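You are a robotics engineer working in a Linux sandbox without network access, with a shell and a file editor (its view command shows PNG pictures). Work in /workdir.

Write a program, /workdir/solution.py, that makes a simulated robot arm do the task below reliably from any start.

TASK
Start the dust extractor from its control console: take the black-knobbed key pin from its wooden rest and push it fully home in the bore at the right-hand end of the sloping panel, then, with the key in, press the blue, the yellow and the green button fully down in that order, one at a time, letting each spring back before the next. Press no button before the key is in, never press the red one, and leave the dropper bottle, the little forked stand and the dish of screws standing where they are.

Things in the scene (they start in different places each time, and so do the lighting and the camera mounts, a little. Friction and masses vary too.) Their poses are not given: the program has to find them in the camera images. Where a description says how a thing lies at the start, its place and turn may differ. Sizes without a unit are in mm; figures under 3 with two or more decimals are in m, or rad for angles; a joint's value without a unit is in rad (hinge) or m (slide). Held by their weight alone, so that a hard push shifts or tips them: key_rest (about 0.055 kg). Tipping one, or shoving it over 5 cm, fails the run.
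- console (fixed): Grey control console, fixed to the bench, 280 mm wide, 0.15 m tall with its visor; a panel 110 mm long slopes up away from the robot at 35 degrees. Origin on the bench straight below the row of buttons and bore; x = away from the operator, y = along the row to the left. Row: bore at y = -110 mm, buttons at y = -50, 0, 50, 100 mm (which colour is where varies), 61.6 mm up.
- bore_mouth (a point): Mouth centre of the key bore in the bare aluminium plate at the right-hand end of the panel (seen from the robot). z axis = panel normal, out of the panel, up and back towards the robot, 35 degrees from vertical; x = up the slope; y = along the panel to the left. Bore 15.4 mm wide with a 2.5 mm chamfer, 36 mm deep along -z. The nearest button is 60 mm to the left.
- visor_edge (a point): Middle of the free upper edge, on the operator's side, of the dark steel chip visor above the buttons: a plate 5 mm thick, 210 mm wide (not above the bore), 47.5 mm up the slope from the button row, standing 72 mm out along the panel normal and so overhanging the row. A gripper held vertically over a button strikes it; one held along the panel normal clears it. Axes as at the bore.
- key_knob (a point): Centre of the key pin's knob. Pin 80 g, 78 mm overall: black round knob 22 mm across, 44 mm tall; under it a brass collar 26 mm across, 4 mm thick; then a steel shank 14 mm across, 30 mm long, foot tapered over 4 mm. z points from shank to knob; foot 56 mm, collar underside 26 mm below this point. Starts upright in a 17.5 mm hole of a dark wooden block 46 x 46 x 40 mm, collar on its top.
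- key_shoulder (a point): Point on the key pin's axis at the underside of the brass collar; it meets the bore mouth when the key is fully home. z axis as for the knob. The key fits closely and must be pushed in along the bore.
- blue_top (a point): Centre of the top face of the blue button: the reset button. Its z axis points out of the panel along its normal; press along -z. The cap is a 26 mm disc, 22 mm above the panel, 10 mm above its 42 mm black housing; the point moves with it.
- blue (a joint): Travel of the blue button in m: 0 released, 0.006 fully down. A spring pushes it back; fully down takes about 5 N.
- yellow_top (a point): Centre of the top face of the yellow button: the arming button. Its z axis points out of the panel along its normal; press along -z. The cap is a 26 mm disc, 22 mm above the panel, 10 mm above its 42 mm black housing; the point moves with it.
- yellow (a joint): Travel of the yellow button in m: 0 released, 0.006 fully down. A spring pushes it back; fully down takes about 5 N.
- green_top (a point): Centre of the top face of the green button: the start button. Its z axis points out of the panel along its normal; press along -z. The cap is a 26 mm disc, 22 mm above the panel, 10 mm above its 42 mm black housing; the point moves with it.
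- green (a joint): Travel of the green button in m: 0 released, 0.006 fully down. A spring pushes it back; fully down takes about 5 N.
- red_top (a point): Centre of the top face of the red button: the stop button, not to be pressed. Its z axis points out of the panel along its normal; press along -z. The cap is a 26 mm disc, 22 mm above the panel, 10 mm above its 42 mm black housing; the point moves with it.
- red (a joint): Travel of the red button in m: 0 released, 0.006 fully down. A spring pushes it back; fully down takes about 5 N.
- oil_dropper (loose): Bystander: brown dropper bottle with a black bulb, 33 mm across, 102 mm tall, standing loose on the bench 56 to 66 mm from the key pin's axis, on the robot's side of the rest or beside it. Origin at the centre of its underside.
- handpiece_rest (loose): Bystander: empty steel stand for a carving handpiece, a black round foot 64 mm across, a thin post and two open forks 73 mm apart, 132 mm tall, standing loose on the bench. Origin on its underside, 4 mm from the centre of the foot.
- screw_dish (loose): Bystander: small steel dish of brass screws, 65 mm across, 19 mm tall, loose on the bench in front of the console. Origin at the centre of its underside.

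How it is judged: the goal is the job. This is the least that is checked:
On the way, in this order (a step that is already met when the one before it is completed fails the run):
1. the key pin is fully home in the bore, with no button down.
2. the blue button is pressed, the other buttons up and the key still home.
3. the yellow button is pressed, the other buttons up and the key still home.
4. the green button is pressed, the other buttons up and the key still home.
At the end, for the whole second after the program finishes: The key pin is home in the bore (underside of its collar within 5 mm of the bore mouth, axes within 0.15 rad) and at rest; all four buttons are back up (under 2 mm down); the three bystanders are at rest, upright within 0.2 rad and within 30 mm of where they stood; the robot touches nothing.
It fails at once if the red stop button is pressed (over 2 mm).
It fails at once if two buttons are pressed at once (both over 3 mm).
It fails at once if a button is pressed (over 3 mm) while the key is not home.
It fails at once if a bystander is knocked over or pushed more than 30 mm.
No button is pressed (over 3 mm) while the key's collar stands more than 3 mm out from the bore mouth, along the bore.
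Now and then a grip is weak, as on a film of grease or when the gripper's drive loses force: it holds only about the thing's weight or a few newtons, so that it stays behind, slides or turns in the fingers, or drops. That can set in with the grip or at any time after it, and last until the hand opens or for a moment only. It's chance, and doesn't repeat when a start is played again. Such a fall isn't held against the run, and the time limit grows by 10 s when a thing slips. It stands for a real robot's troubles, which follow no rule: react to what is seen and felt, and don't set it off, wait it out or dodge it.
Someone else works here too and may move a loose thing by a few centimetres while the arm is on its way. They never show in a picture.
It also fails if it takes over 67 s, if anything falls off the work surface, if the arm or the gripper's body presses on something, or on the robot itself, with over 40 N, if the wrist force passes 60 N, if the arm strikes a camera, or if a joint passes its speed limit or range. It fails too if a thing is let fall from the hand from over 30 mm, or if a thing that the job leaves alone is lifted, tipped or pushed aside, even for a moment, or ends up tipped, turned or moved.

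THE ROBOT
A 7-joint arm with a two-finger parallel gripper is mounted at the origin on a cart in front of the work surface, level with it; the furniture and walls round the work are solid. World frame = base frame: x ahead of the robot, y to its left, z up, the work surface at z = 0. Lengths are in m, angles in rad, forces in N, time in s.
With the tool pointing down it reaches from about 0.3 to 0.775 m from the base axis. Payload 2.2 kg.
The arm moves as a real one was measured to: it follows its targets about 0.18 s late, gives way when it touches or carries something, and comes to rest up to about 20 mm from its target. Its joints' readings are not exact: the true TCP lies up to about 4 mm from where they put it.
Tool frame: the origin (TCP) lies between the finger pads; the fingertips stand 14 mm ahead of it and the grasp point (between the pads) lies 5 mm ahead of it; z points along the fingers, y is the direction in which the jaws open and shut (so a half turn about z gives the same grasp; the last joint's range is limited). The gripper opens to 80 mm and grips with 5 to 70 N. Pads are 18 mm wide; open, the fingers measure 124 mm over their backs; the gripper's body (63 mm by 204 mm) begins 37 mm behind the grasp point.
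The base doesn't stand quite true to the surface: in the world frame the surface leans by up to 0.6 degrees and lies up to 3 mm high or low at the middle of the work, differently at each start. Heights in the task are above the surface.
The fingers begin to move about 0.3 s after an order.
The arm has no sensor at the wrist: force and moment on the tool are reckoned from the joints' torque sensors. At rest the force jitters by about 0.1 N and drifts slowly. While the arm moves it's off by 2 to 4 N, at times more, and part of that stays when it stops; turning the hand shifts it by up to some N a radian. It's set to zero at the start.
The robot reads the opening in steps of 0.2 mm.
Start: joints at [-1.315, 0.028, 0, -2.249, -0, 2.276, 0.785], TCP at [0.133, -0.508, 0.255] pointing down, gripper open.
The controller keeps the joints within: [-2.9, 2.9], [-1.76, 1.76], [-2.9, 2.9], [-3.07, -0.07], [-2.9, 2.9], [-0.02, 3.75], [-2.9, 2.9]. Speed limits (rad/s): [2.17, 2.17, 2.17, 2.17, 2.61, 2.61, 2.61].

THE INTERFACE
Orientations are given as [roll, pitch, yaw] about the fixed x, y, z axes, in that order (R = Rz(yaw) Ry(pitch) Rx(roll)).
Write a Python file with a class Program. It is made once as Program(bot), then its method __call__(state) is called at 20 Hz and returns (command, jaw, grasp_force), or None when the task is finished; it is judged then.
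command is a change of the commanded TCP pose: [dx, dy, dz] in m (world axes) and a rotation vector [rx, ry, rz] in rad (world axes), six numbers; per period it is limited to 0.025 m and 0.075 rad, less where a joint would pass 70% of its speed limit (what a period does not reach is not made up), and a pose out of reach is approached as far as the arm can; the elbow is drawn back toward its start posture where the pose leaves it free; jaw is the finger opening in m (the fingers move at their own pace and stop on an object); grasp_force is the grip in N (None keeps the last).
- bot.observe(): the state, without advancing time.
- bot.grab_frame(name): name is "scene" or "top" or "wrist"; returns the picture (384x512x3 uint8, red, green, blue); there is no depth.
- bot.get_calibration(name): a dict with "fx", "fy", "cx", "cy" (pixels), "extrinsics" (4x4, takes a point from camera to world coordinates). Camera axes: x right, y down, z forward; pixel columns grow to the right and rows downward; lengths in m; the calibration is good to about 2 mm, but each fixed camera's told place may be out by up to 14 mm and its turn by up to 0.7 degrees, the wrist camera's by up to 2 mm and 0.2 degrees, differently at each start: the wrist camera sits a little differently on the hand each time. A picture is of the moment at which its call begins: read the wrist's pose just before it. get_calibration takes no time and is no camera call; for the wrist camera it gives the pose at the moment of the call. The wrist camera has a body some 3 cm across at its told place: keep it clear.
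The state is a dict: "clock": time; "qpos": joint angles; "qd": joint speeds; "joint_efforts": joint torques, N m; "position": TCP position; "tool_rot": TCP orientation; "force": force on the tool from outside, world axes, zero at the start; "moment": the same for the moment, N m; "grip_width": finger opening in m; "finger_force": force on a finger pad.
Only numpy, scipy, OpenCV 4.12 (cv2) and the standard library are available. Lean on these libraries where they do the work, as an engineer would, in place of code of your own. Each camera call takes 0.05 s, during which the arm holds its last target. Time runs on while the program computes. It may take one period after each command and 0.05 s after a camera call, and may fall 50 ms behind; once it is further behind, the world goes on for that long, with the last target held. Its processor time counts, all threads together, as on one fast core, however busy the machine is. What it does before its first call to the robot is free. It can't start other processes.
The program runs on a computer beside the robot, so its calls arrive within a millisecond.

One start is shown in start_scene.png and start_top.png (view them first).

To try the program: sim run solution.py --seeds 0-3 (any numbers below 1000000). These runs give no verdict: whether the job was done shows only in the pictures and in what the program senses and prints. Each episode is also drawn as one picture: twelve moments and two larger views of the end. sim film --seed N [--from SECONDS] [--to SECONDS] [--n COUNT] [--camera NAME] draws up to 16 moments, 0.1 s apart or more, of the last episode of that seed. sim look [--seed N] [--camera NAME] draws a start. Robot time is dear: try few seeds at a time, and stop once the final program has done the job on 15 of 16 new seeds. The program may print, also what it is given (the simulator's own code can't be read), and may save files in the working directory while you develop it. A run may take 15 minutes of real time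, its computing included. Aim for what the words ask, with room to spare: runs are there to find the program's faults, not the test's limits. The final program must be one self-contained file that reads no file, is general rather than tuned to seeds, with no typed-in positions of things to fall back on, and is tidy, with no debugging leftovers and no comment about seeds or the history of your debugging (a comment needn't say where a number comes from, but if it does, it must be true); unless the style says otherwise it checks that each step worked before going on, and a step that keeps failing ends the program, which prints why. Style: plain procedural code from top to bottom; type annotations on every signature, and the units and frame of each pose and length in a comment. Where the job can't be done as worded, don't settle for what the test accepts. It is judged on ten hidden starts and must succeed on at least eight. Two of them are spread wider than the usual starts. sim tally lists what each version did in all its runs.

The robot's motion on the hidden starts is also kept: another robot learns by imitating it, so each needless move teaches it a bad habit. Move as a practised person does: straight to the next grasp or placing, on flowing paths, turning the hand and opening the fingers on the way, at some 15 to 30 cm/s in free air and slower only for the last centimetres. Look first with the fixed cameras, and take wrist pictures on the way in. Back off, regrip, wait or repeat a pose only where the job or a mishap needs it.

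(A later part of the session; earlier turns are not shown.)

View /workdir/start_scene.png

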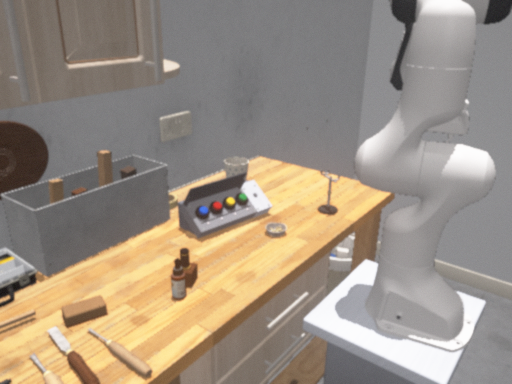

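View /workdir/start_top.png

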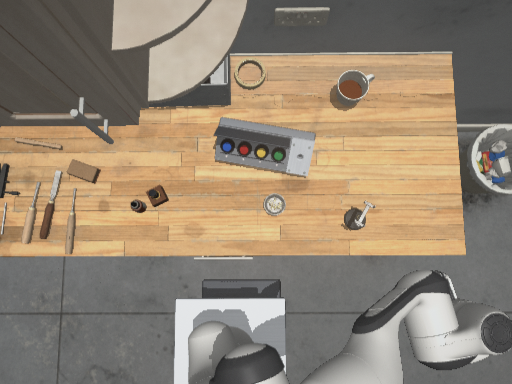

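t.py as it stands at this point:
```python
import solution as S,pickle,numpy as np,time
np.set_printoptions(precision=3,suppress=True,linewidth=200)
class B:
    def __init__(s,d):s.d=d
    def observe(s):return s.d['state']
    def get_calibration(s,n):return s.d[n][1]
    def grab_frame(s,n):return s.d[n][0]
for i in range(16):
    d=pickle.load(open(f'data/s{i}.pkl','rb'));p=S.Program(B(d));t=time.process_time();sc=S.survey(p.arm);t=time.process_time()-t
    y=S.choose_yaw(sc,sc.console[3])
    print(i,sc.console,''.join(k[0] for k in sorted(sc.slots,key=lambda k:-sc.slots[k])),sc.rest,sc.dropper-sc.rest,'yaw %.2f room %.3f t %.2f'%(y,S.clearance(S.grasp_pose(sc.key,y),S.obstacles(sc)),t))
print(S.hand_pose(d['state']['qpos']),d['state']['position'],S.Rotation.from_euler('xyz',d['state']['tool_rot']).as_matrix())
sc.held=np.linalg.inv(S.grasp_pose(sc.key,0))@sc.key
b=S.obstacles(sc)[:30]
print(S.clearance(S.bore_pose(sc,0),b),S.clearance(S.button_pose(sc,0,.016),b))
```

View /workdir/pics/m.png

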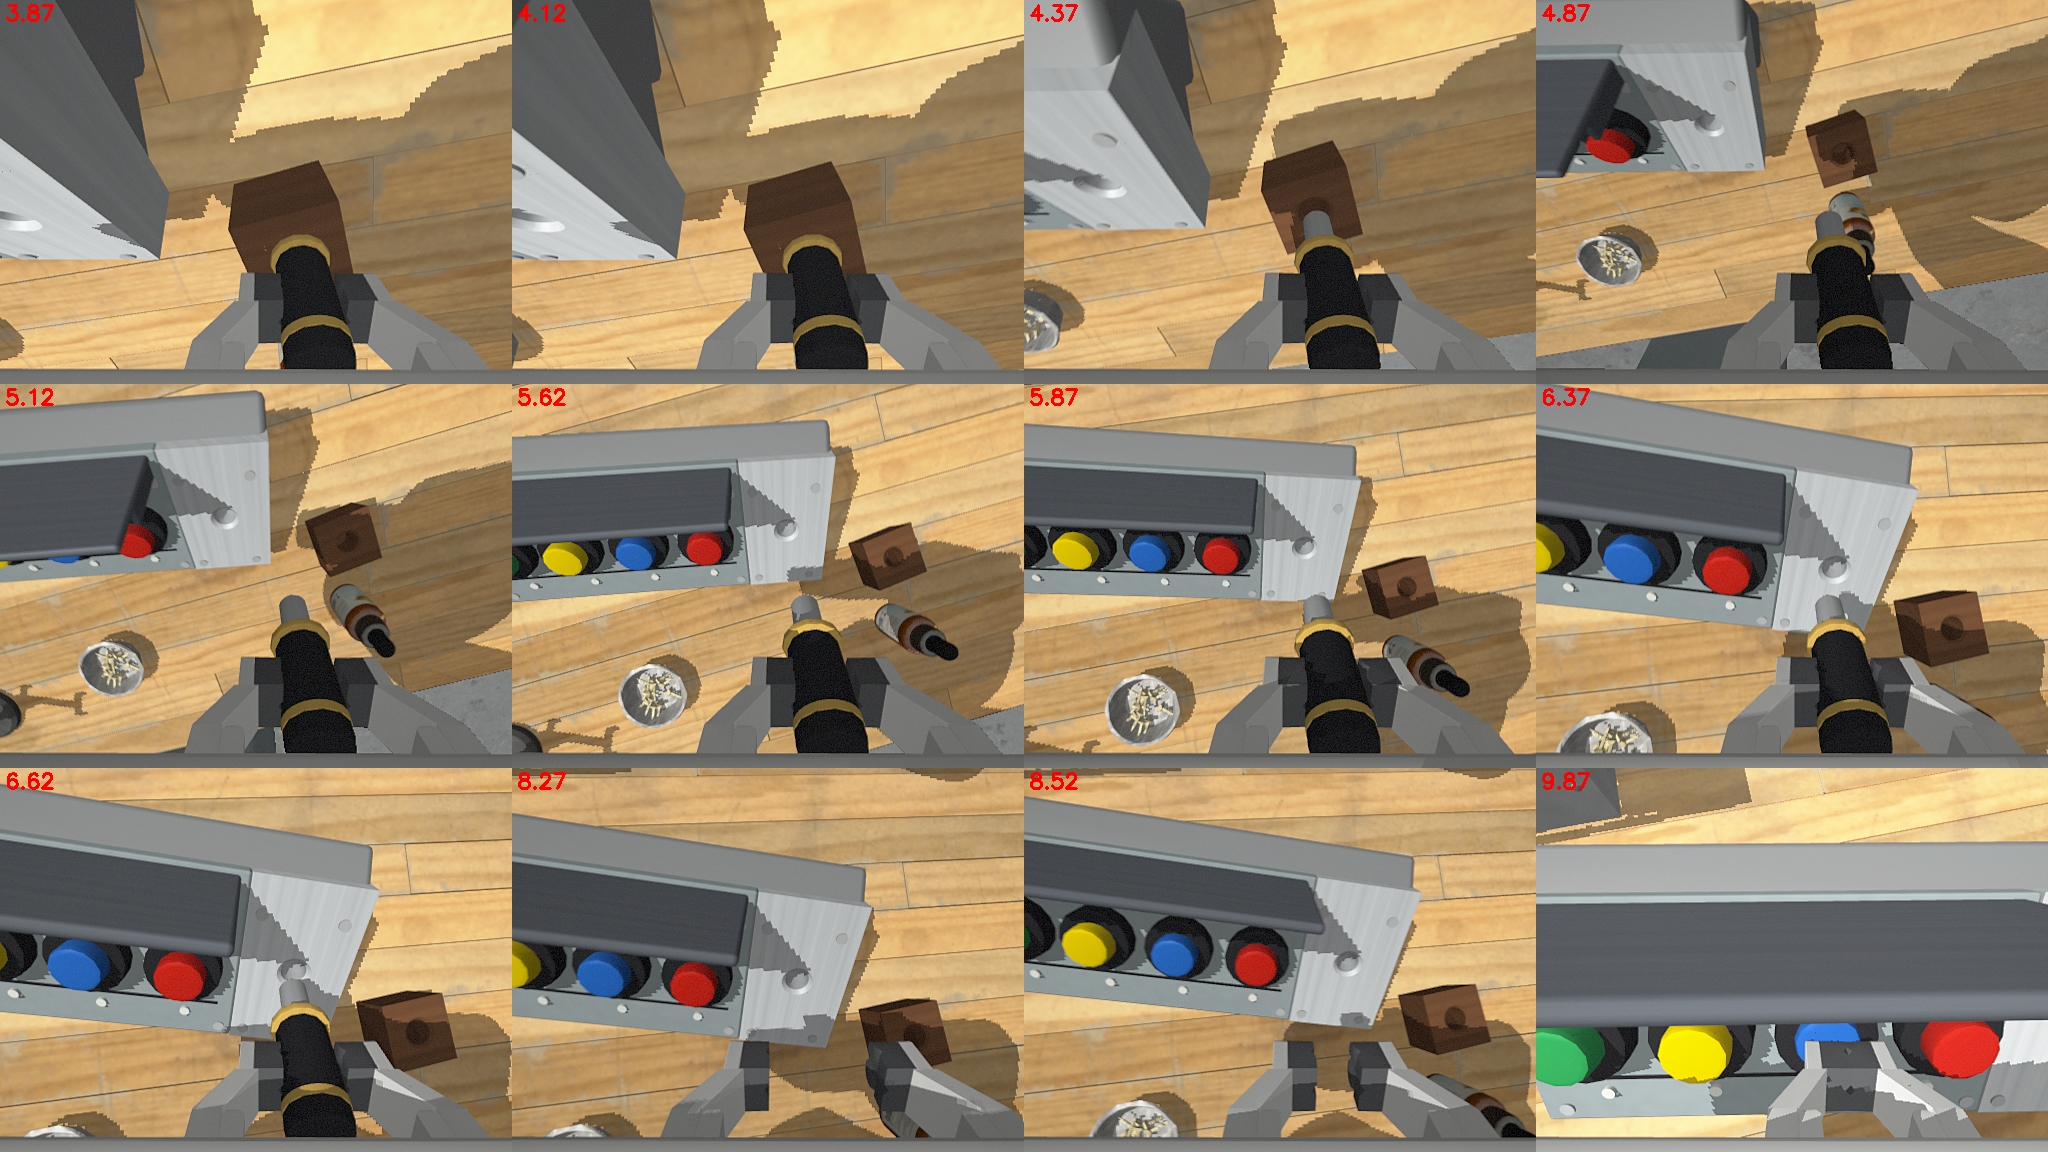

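```bash
cd /workdir; cat > t.py <<'E'
import pickle,sys,cv2,numpy as np,solution as S
ims=[]
for n,t in (('485_300',6.62),('399_170',8.68)):
    log,fr,sc=pickle.load(open(f'data/r_{n}.pkl','rb'))
    f=min(fr,key=lambda f:abs(f['state']['clock']-t));v=S.View(*f['view']);c=f['scene']['console']
    im=cv2.resize((255*(v.image[...,::-1]/255)**.6).astype(np.uint8),None,fx=5,fy=5,interpolation=cv2.INTER_CUBIC)
    def dr(P,col):
        for p in S.project(v,P):cv2.circle(im,tuple(np.int32(p*5+2)),1,col,-1)
    dr(S.carry(S.panel_pose(c,-.11),np.vstack([S.ring(.0102,0),S.ring(.0077,-.0025)])),(0,0,255))
    for y in S.SLOTS_Y:dr(S.carry(S.panel_pose(c,y),S.drum(.013,.012,.022)),(255,255,255))
    k=f['pose']@np.linalg.inv(S.grasp_pose(np.eye(4),0))
    dr(S.carry(k,np.vstack([S.drum(.013,0,.004),S.ring(.011,.004),S.ring(.011,.04),S.ring(.011,.048),S.ring(.007,-.026)])),(0,255,0))
    ims.append(im[750:1900,800:1900])
cv2.imwrite('pics/m.png',np.hstack(ims))
E
python3 t.py
```

View /workdir/pics/m.png

View /workdir/pics/film_20_11.png

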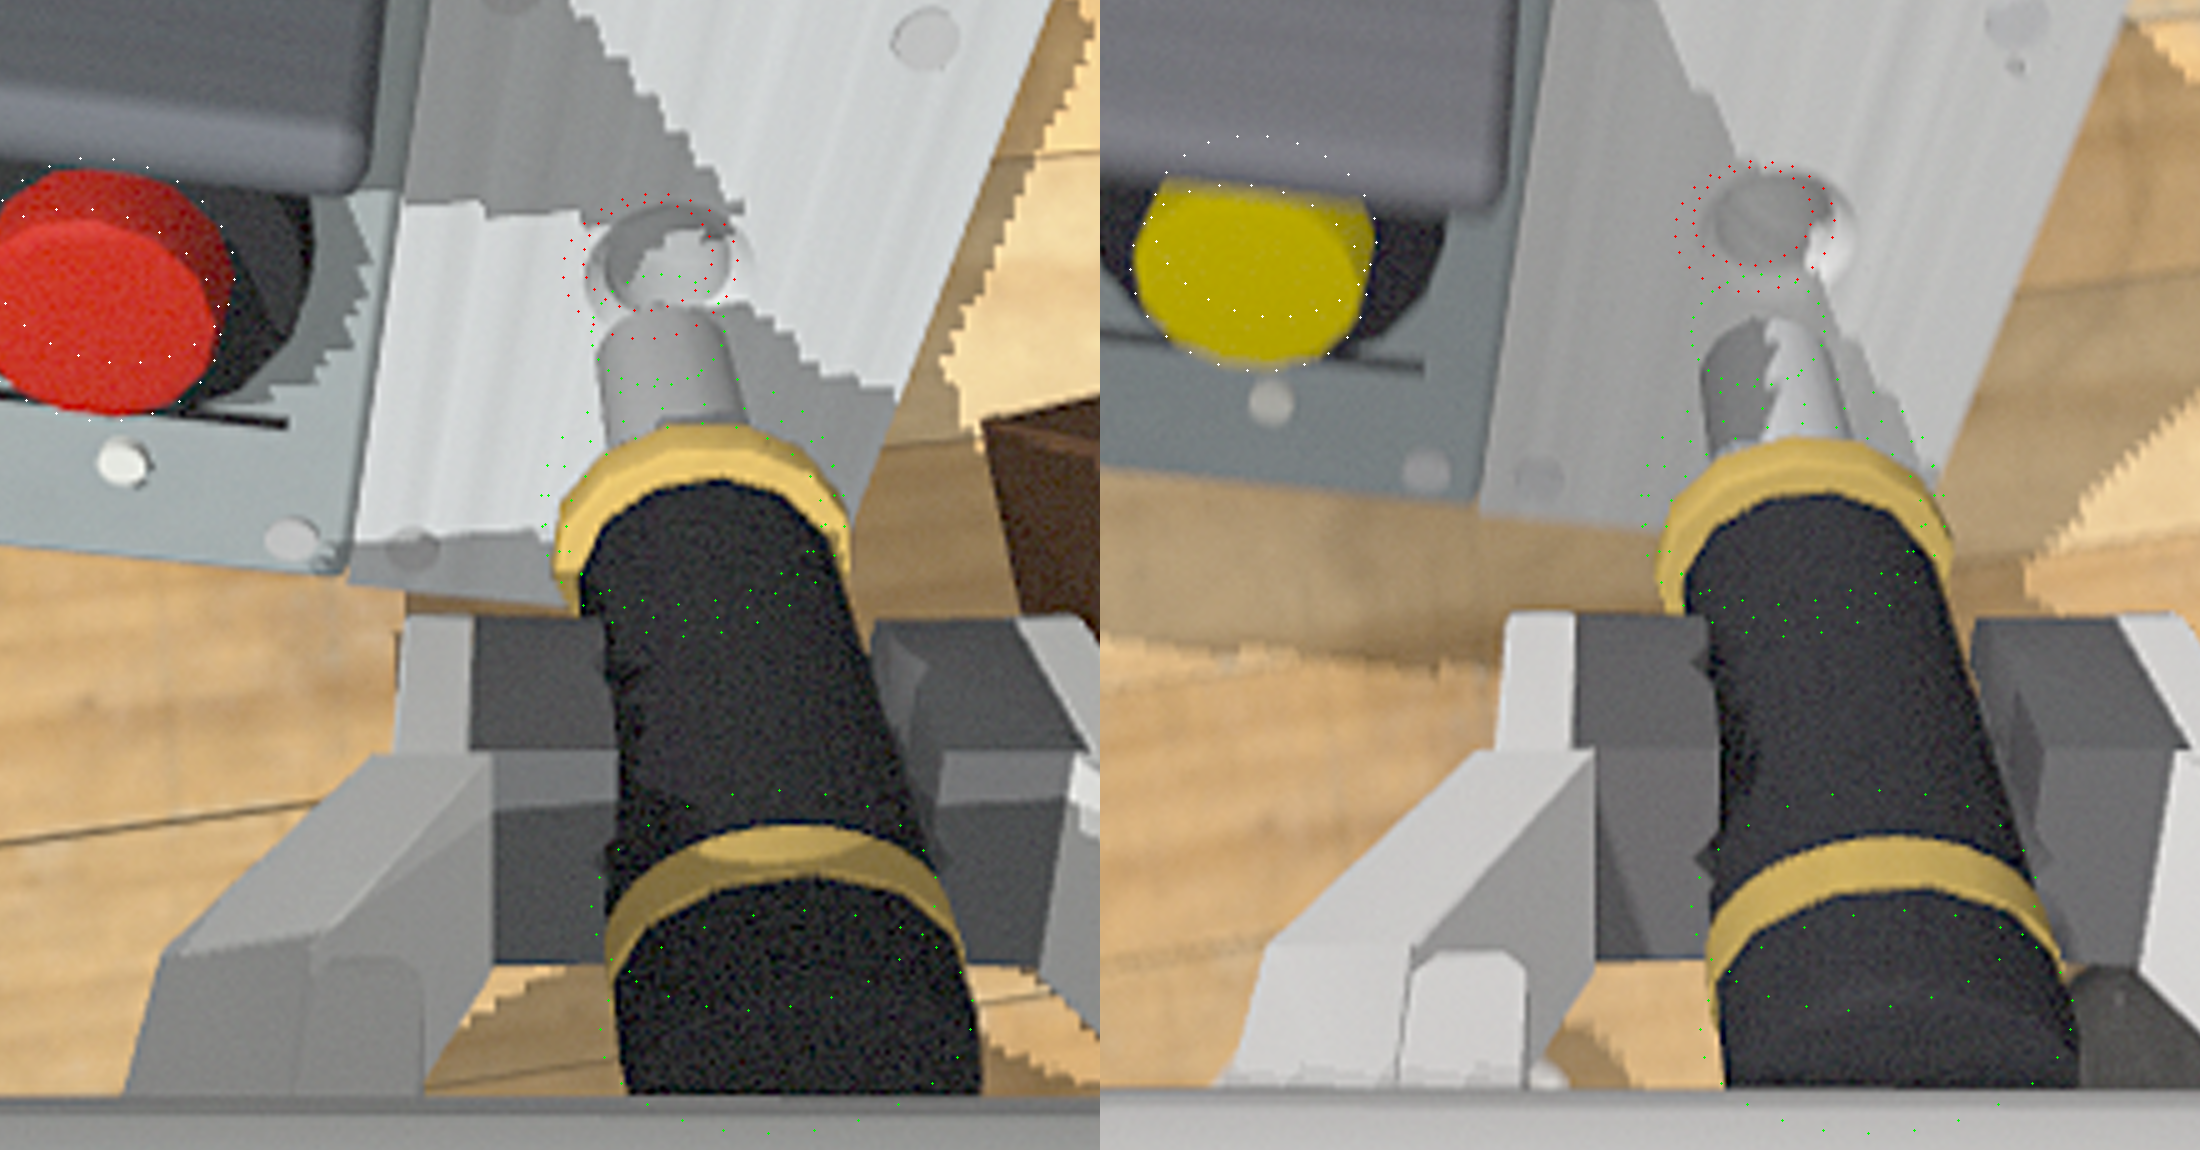

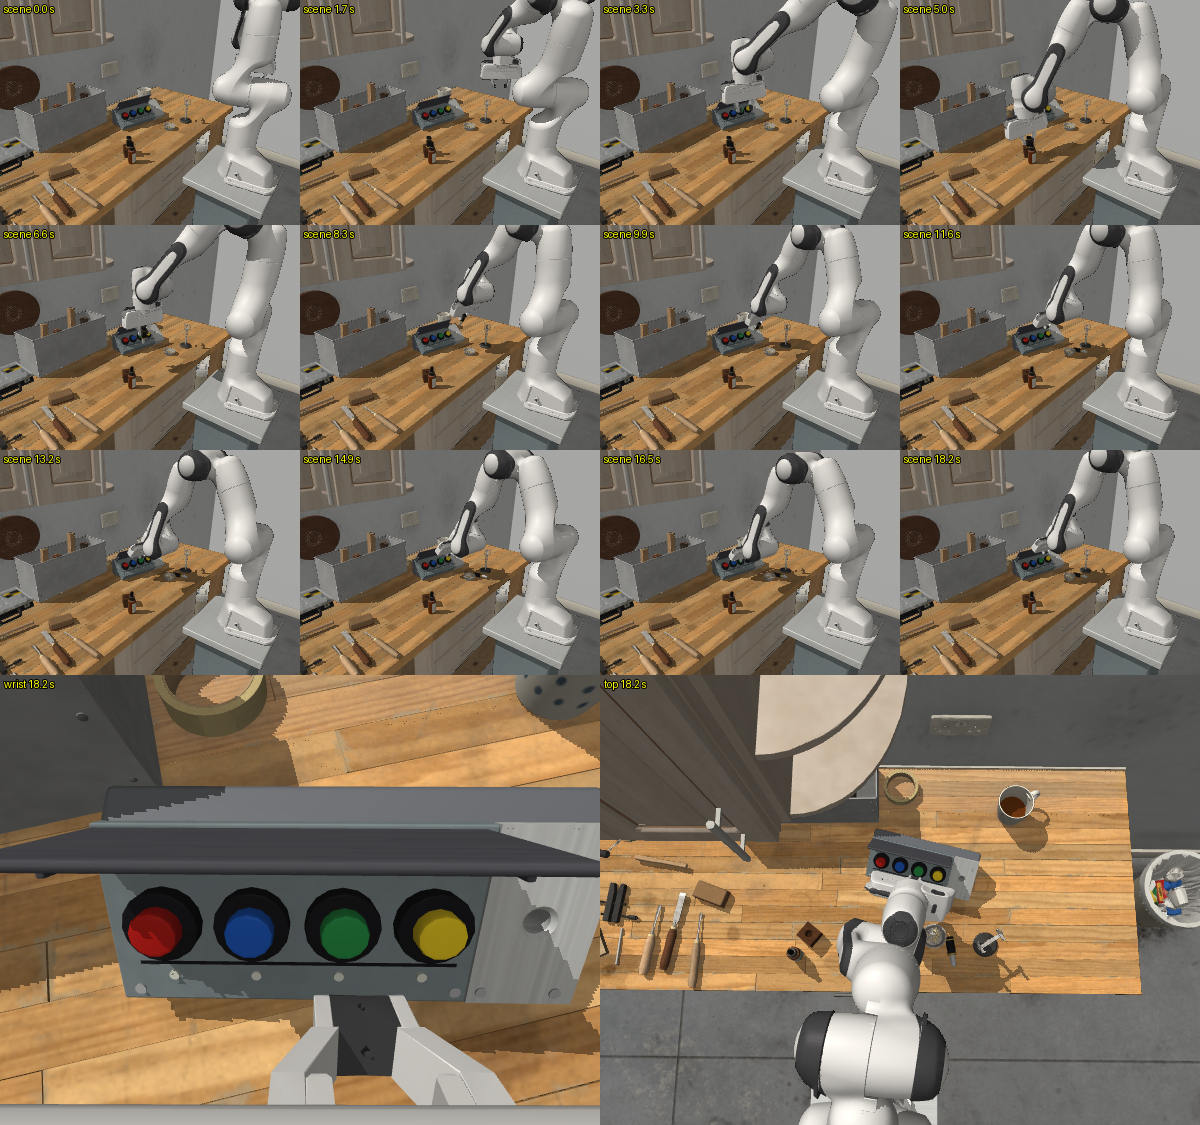

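```bash
cd /workdir; cat > ba4.py <<'E'
import pickle,kin,cv2,itertools,numpy as np,solution as S,sys,os
from scipy.optimize import least_squares
from scipy.spatial.transform import Rotation as Rot
np.set_printoptions(precision=2,suppress=True,linewidth=200)
sift=cv2.SIFT_create(contrastThreshold=.008);g=np.random.default_rng(0)
def load(names):
    F=[]
    for n in names:
        if n[0]=='e':F+=[(s,im) for s,c,im in pickle.load(open(f'data/{n}.pkl','rb'))[1]]
        else:F+=[(f['state'],f['view'][0]) for f in pickle.load(open(f'data/{n}.pkl','rb'))[1] if f['cam']=='wrist']
    return F
d=pickle.load(open('data/s0.pkl','rb'));X=np.linalg.inv(kin.fk(d['state']['qpos'])[0])@d['wrist'][1]['extrinsics'];c=d['wrist'][1];K0=np.array([[c['fx'],0,c['cx']],[0,c['fy'],c['cy']],[0,0,1]])
runs=[a.split('+') for a in sys.argv[1:]];D=[]
for r in runs:
    cache='data/ba_'+'+'.join(r)+'.pkl'
    if os.path.exists(cache):D.append(pickle.load(open(cache,'rb')));continue
    F=load(r);Fe=[]
    for s,im in F:
        hsv=cv2.cvtColor(im,cv2.COLOR_RGB2HSV);m=cv2.inRange(hsv,(8,70,60),(25,200,255));m=cv2.erode(cv2.medianBlur(m,7),np.ones((15,15)))
        Fe.append(sift.detectAndCompute(im[...,1].copy(),m))
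    I=[];J=[];A=[];B=[];E=[kin.fk(s['qpos']+S.JOINT_BIAS)[0]@X for s,_ in F]
    prs=list(itertools.combinations(range(len(F)),2))
    for k in g.permutation(len(prs))[:450]:
        i,j=prs[k]
        if Fe[i][1] is None or Fe[j][1] is None or min(len(Fe[i][0]),len(Fe[j][0]))<5:continue
        ms=[a for a,b in cv2.BFMatcher().knnMatch(Fe[i][1],Fe[j][1],k=2) if a.distance<.75*b.distance]
        if len(ms)<20:continue
        a=np.float32([Fe[i][0][m.queryIdx].pt for m in ms]);b=np.float32([Fe[j][0][m.trainIdx].pt for m in ms])
        H,k=cv2.findHomography(a,b,cv2.RANSAC,1.5);k=np.nonzero(k.ravel())[0]
        if len(k)>=20:
            k=g.permutation(k)[:15];I+=[i]*15;J+=[j]*15;A.append(a[k]);B.append(b[k])
    D.append(([s for s,_ in F],np.array(I),np.array(J),np.vstack(A),np.vstack(B)));pickle.dump(D[-1],open(cache,'wb'))
names=['j1','j2','j3','j4','j5','j6','j7','f','cx','cy','k1','tau']+['c%d'%i for i in range(1,8)]+['b%d'%i for i in range(1,8)]
def res(x,per):
    o=[];K=K0.copy();K[0,0]*=1+x[7]/100;K[:2,2]+=x[8:10];f=K[0,0]
    for (F,I,J,A,B),p in zip(D,per):
        H=np.eye(4);H[:3,:3]=Rot.from_rotvec(np.radians(p[3:6])).as_matrix();H[:3,3]=p[6:9]/1e3
        E=np.array([kin.fk(s['qpos']+np.radians(x[:7]+x[12:19]*s['joint_efforts']/30+x[19:26]*np.tanh(s['qd']/.02))-x[11]/1e3*s['qd'])[0]@X@H for s in F])
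        und=lambda a:(lambda u:u*(1+x[10]/100*(u**2).sum(1,keepdims=True)))((a-K[:2,2])/f)
        n=np.r_[np.radians(p[1:3]),1];dd=np.einsum('nij,nj->ni',E[I,:3,:3],np.c_[und(A),np.ones(len(A))]);c=E[I,:3,3]
        P=c+dd*((p[0]/1e3-(c-[.5,0,0])@n)/(dd@n))[:,None];q=np.einsum('nij,ni->nj',E[J,:3,:3],P-E[J,:3,3])
        o.append(((q[:,:2]/q[:,2:]-und(B))*f).ravel())
    return o
for nm,sel in (('joints',list(range(1,7))),('+tau',[1,2,3,4,5,6,11]),('+intr',list(range(1,12))),('+comp',list(range(1,12))+[13,14,15,17])):
    def full(y):x=np.zeros(26);x[sel]=y[:len(sel)];return x,y[len(sel):].reshape(-1,9)
    def R(y):x,per=full(y);return np.r_[np.concatenate(res(x,per)),(per[:,3:]/[.12,.12,.12,1.2,1.2,1.2]).ravel()*3]
    r=least_squares(R,np.zeros(len(sel)+9*len(D)),loss='soft_l1',max_nfev=25);x,per=full(r.x)
    print(nm,['%.2f'%np.abs(o).mean() for o in res(x,per)],{names[k]:round(float(x[k]),2) for k in sel});print(per)
E
python3 ba4.py ex_0.485+r_485_300 ex_0.399+r_399_170
```

```text
joints ['0.41', '1.24'] {'j2': -0.2, 'j3': 0.18, 'j4': -0.2, 'j5': 1.47, 'j6': -0.2, 'j7': -2.8}
[[-0.98 -0.08 -0.43  0.01 -0.04 -0.01 -0.93 -1.57  1.01]
 [-2.58 -0.52  0.27  0.1  -0.3  -0.01 -0.32 -1.32 -0.36]]
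+tau ['0.40', '0.45'] {'j2': -0.18, 'j3': 0.04, 'j4': -0.08, 'j5': 1.44, 'j6': -0.18, 'j7': -2.82, 'tau': 7.78}
[[ 1.01 -0.17 -0.53  0.11 -0.05 -0.22 -1.4  -0.2  -0.3 ]
 [-2.83 -0.43  0.17  0.06 -0.2   0.03 -0.36 -0.75 -0.28]]
+intr ['0.39', '0.44'] {'j2': -0.19, 'j3': 0.08, 'j4': -0.06, 'j5': 1.42, 'j6': -0.17, 'j7': -2.86, 'f': -0.31, 'cx': 0.78, 'cy': -0.13, 'k1': -0.06, 'tau': 7.67}
[[ 0.81 -0.18 -0.47  0.11  0.01 -0.16 -0.93 -0.26  0.28]
 [-2.84 -0.39  0.22  0.01 -0.15  0.07 -0.18 -1.07  0.51]]
+comp ['0.39', '0.42'] {'j2': -0.22, 'j3': 0.08, 'j4': -0.07, 'j5': 1.42, 'j6': -0.16, 'j7': -2.88, 'f': -0.09, 'cx': 0.88, 'cy': 0.18, 'k1': -0.08, 'tau': 7.47, 'c2': -0.07, 'c3': -0.1, 'c4': -0.06, 'c6': -0.16}
[[ 0.15 -0.08 -0.49  0.08  0.01 -0.09 -0.81  0.14  0.01]
 [-3.07 -0.28  0.23 -0.02 -0.13  0.07 -0.27 -0.73 -0.05]]
```

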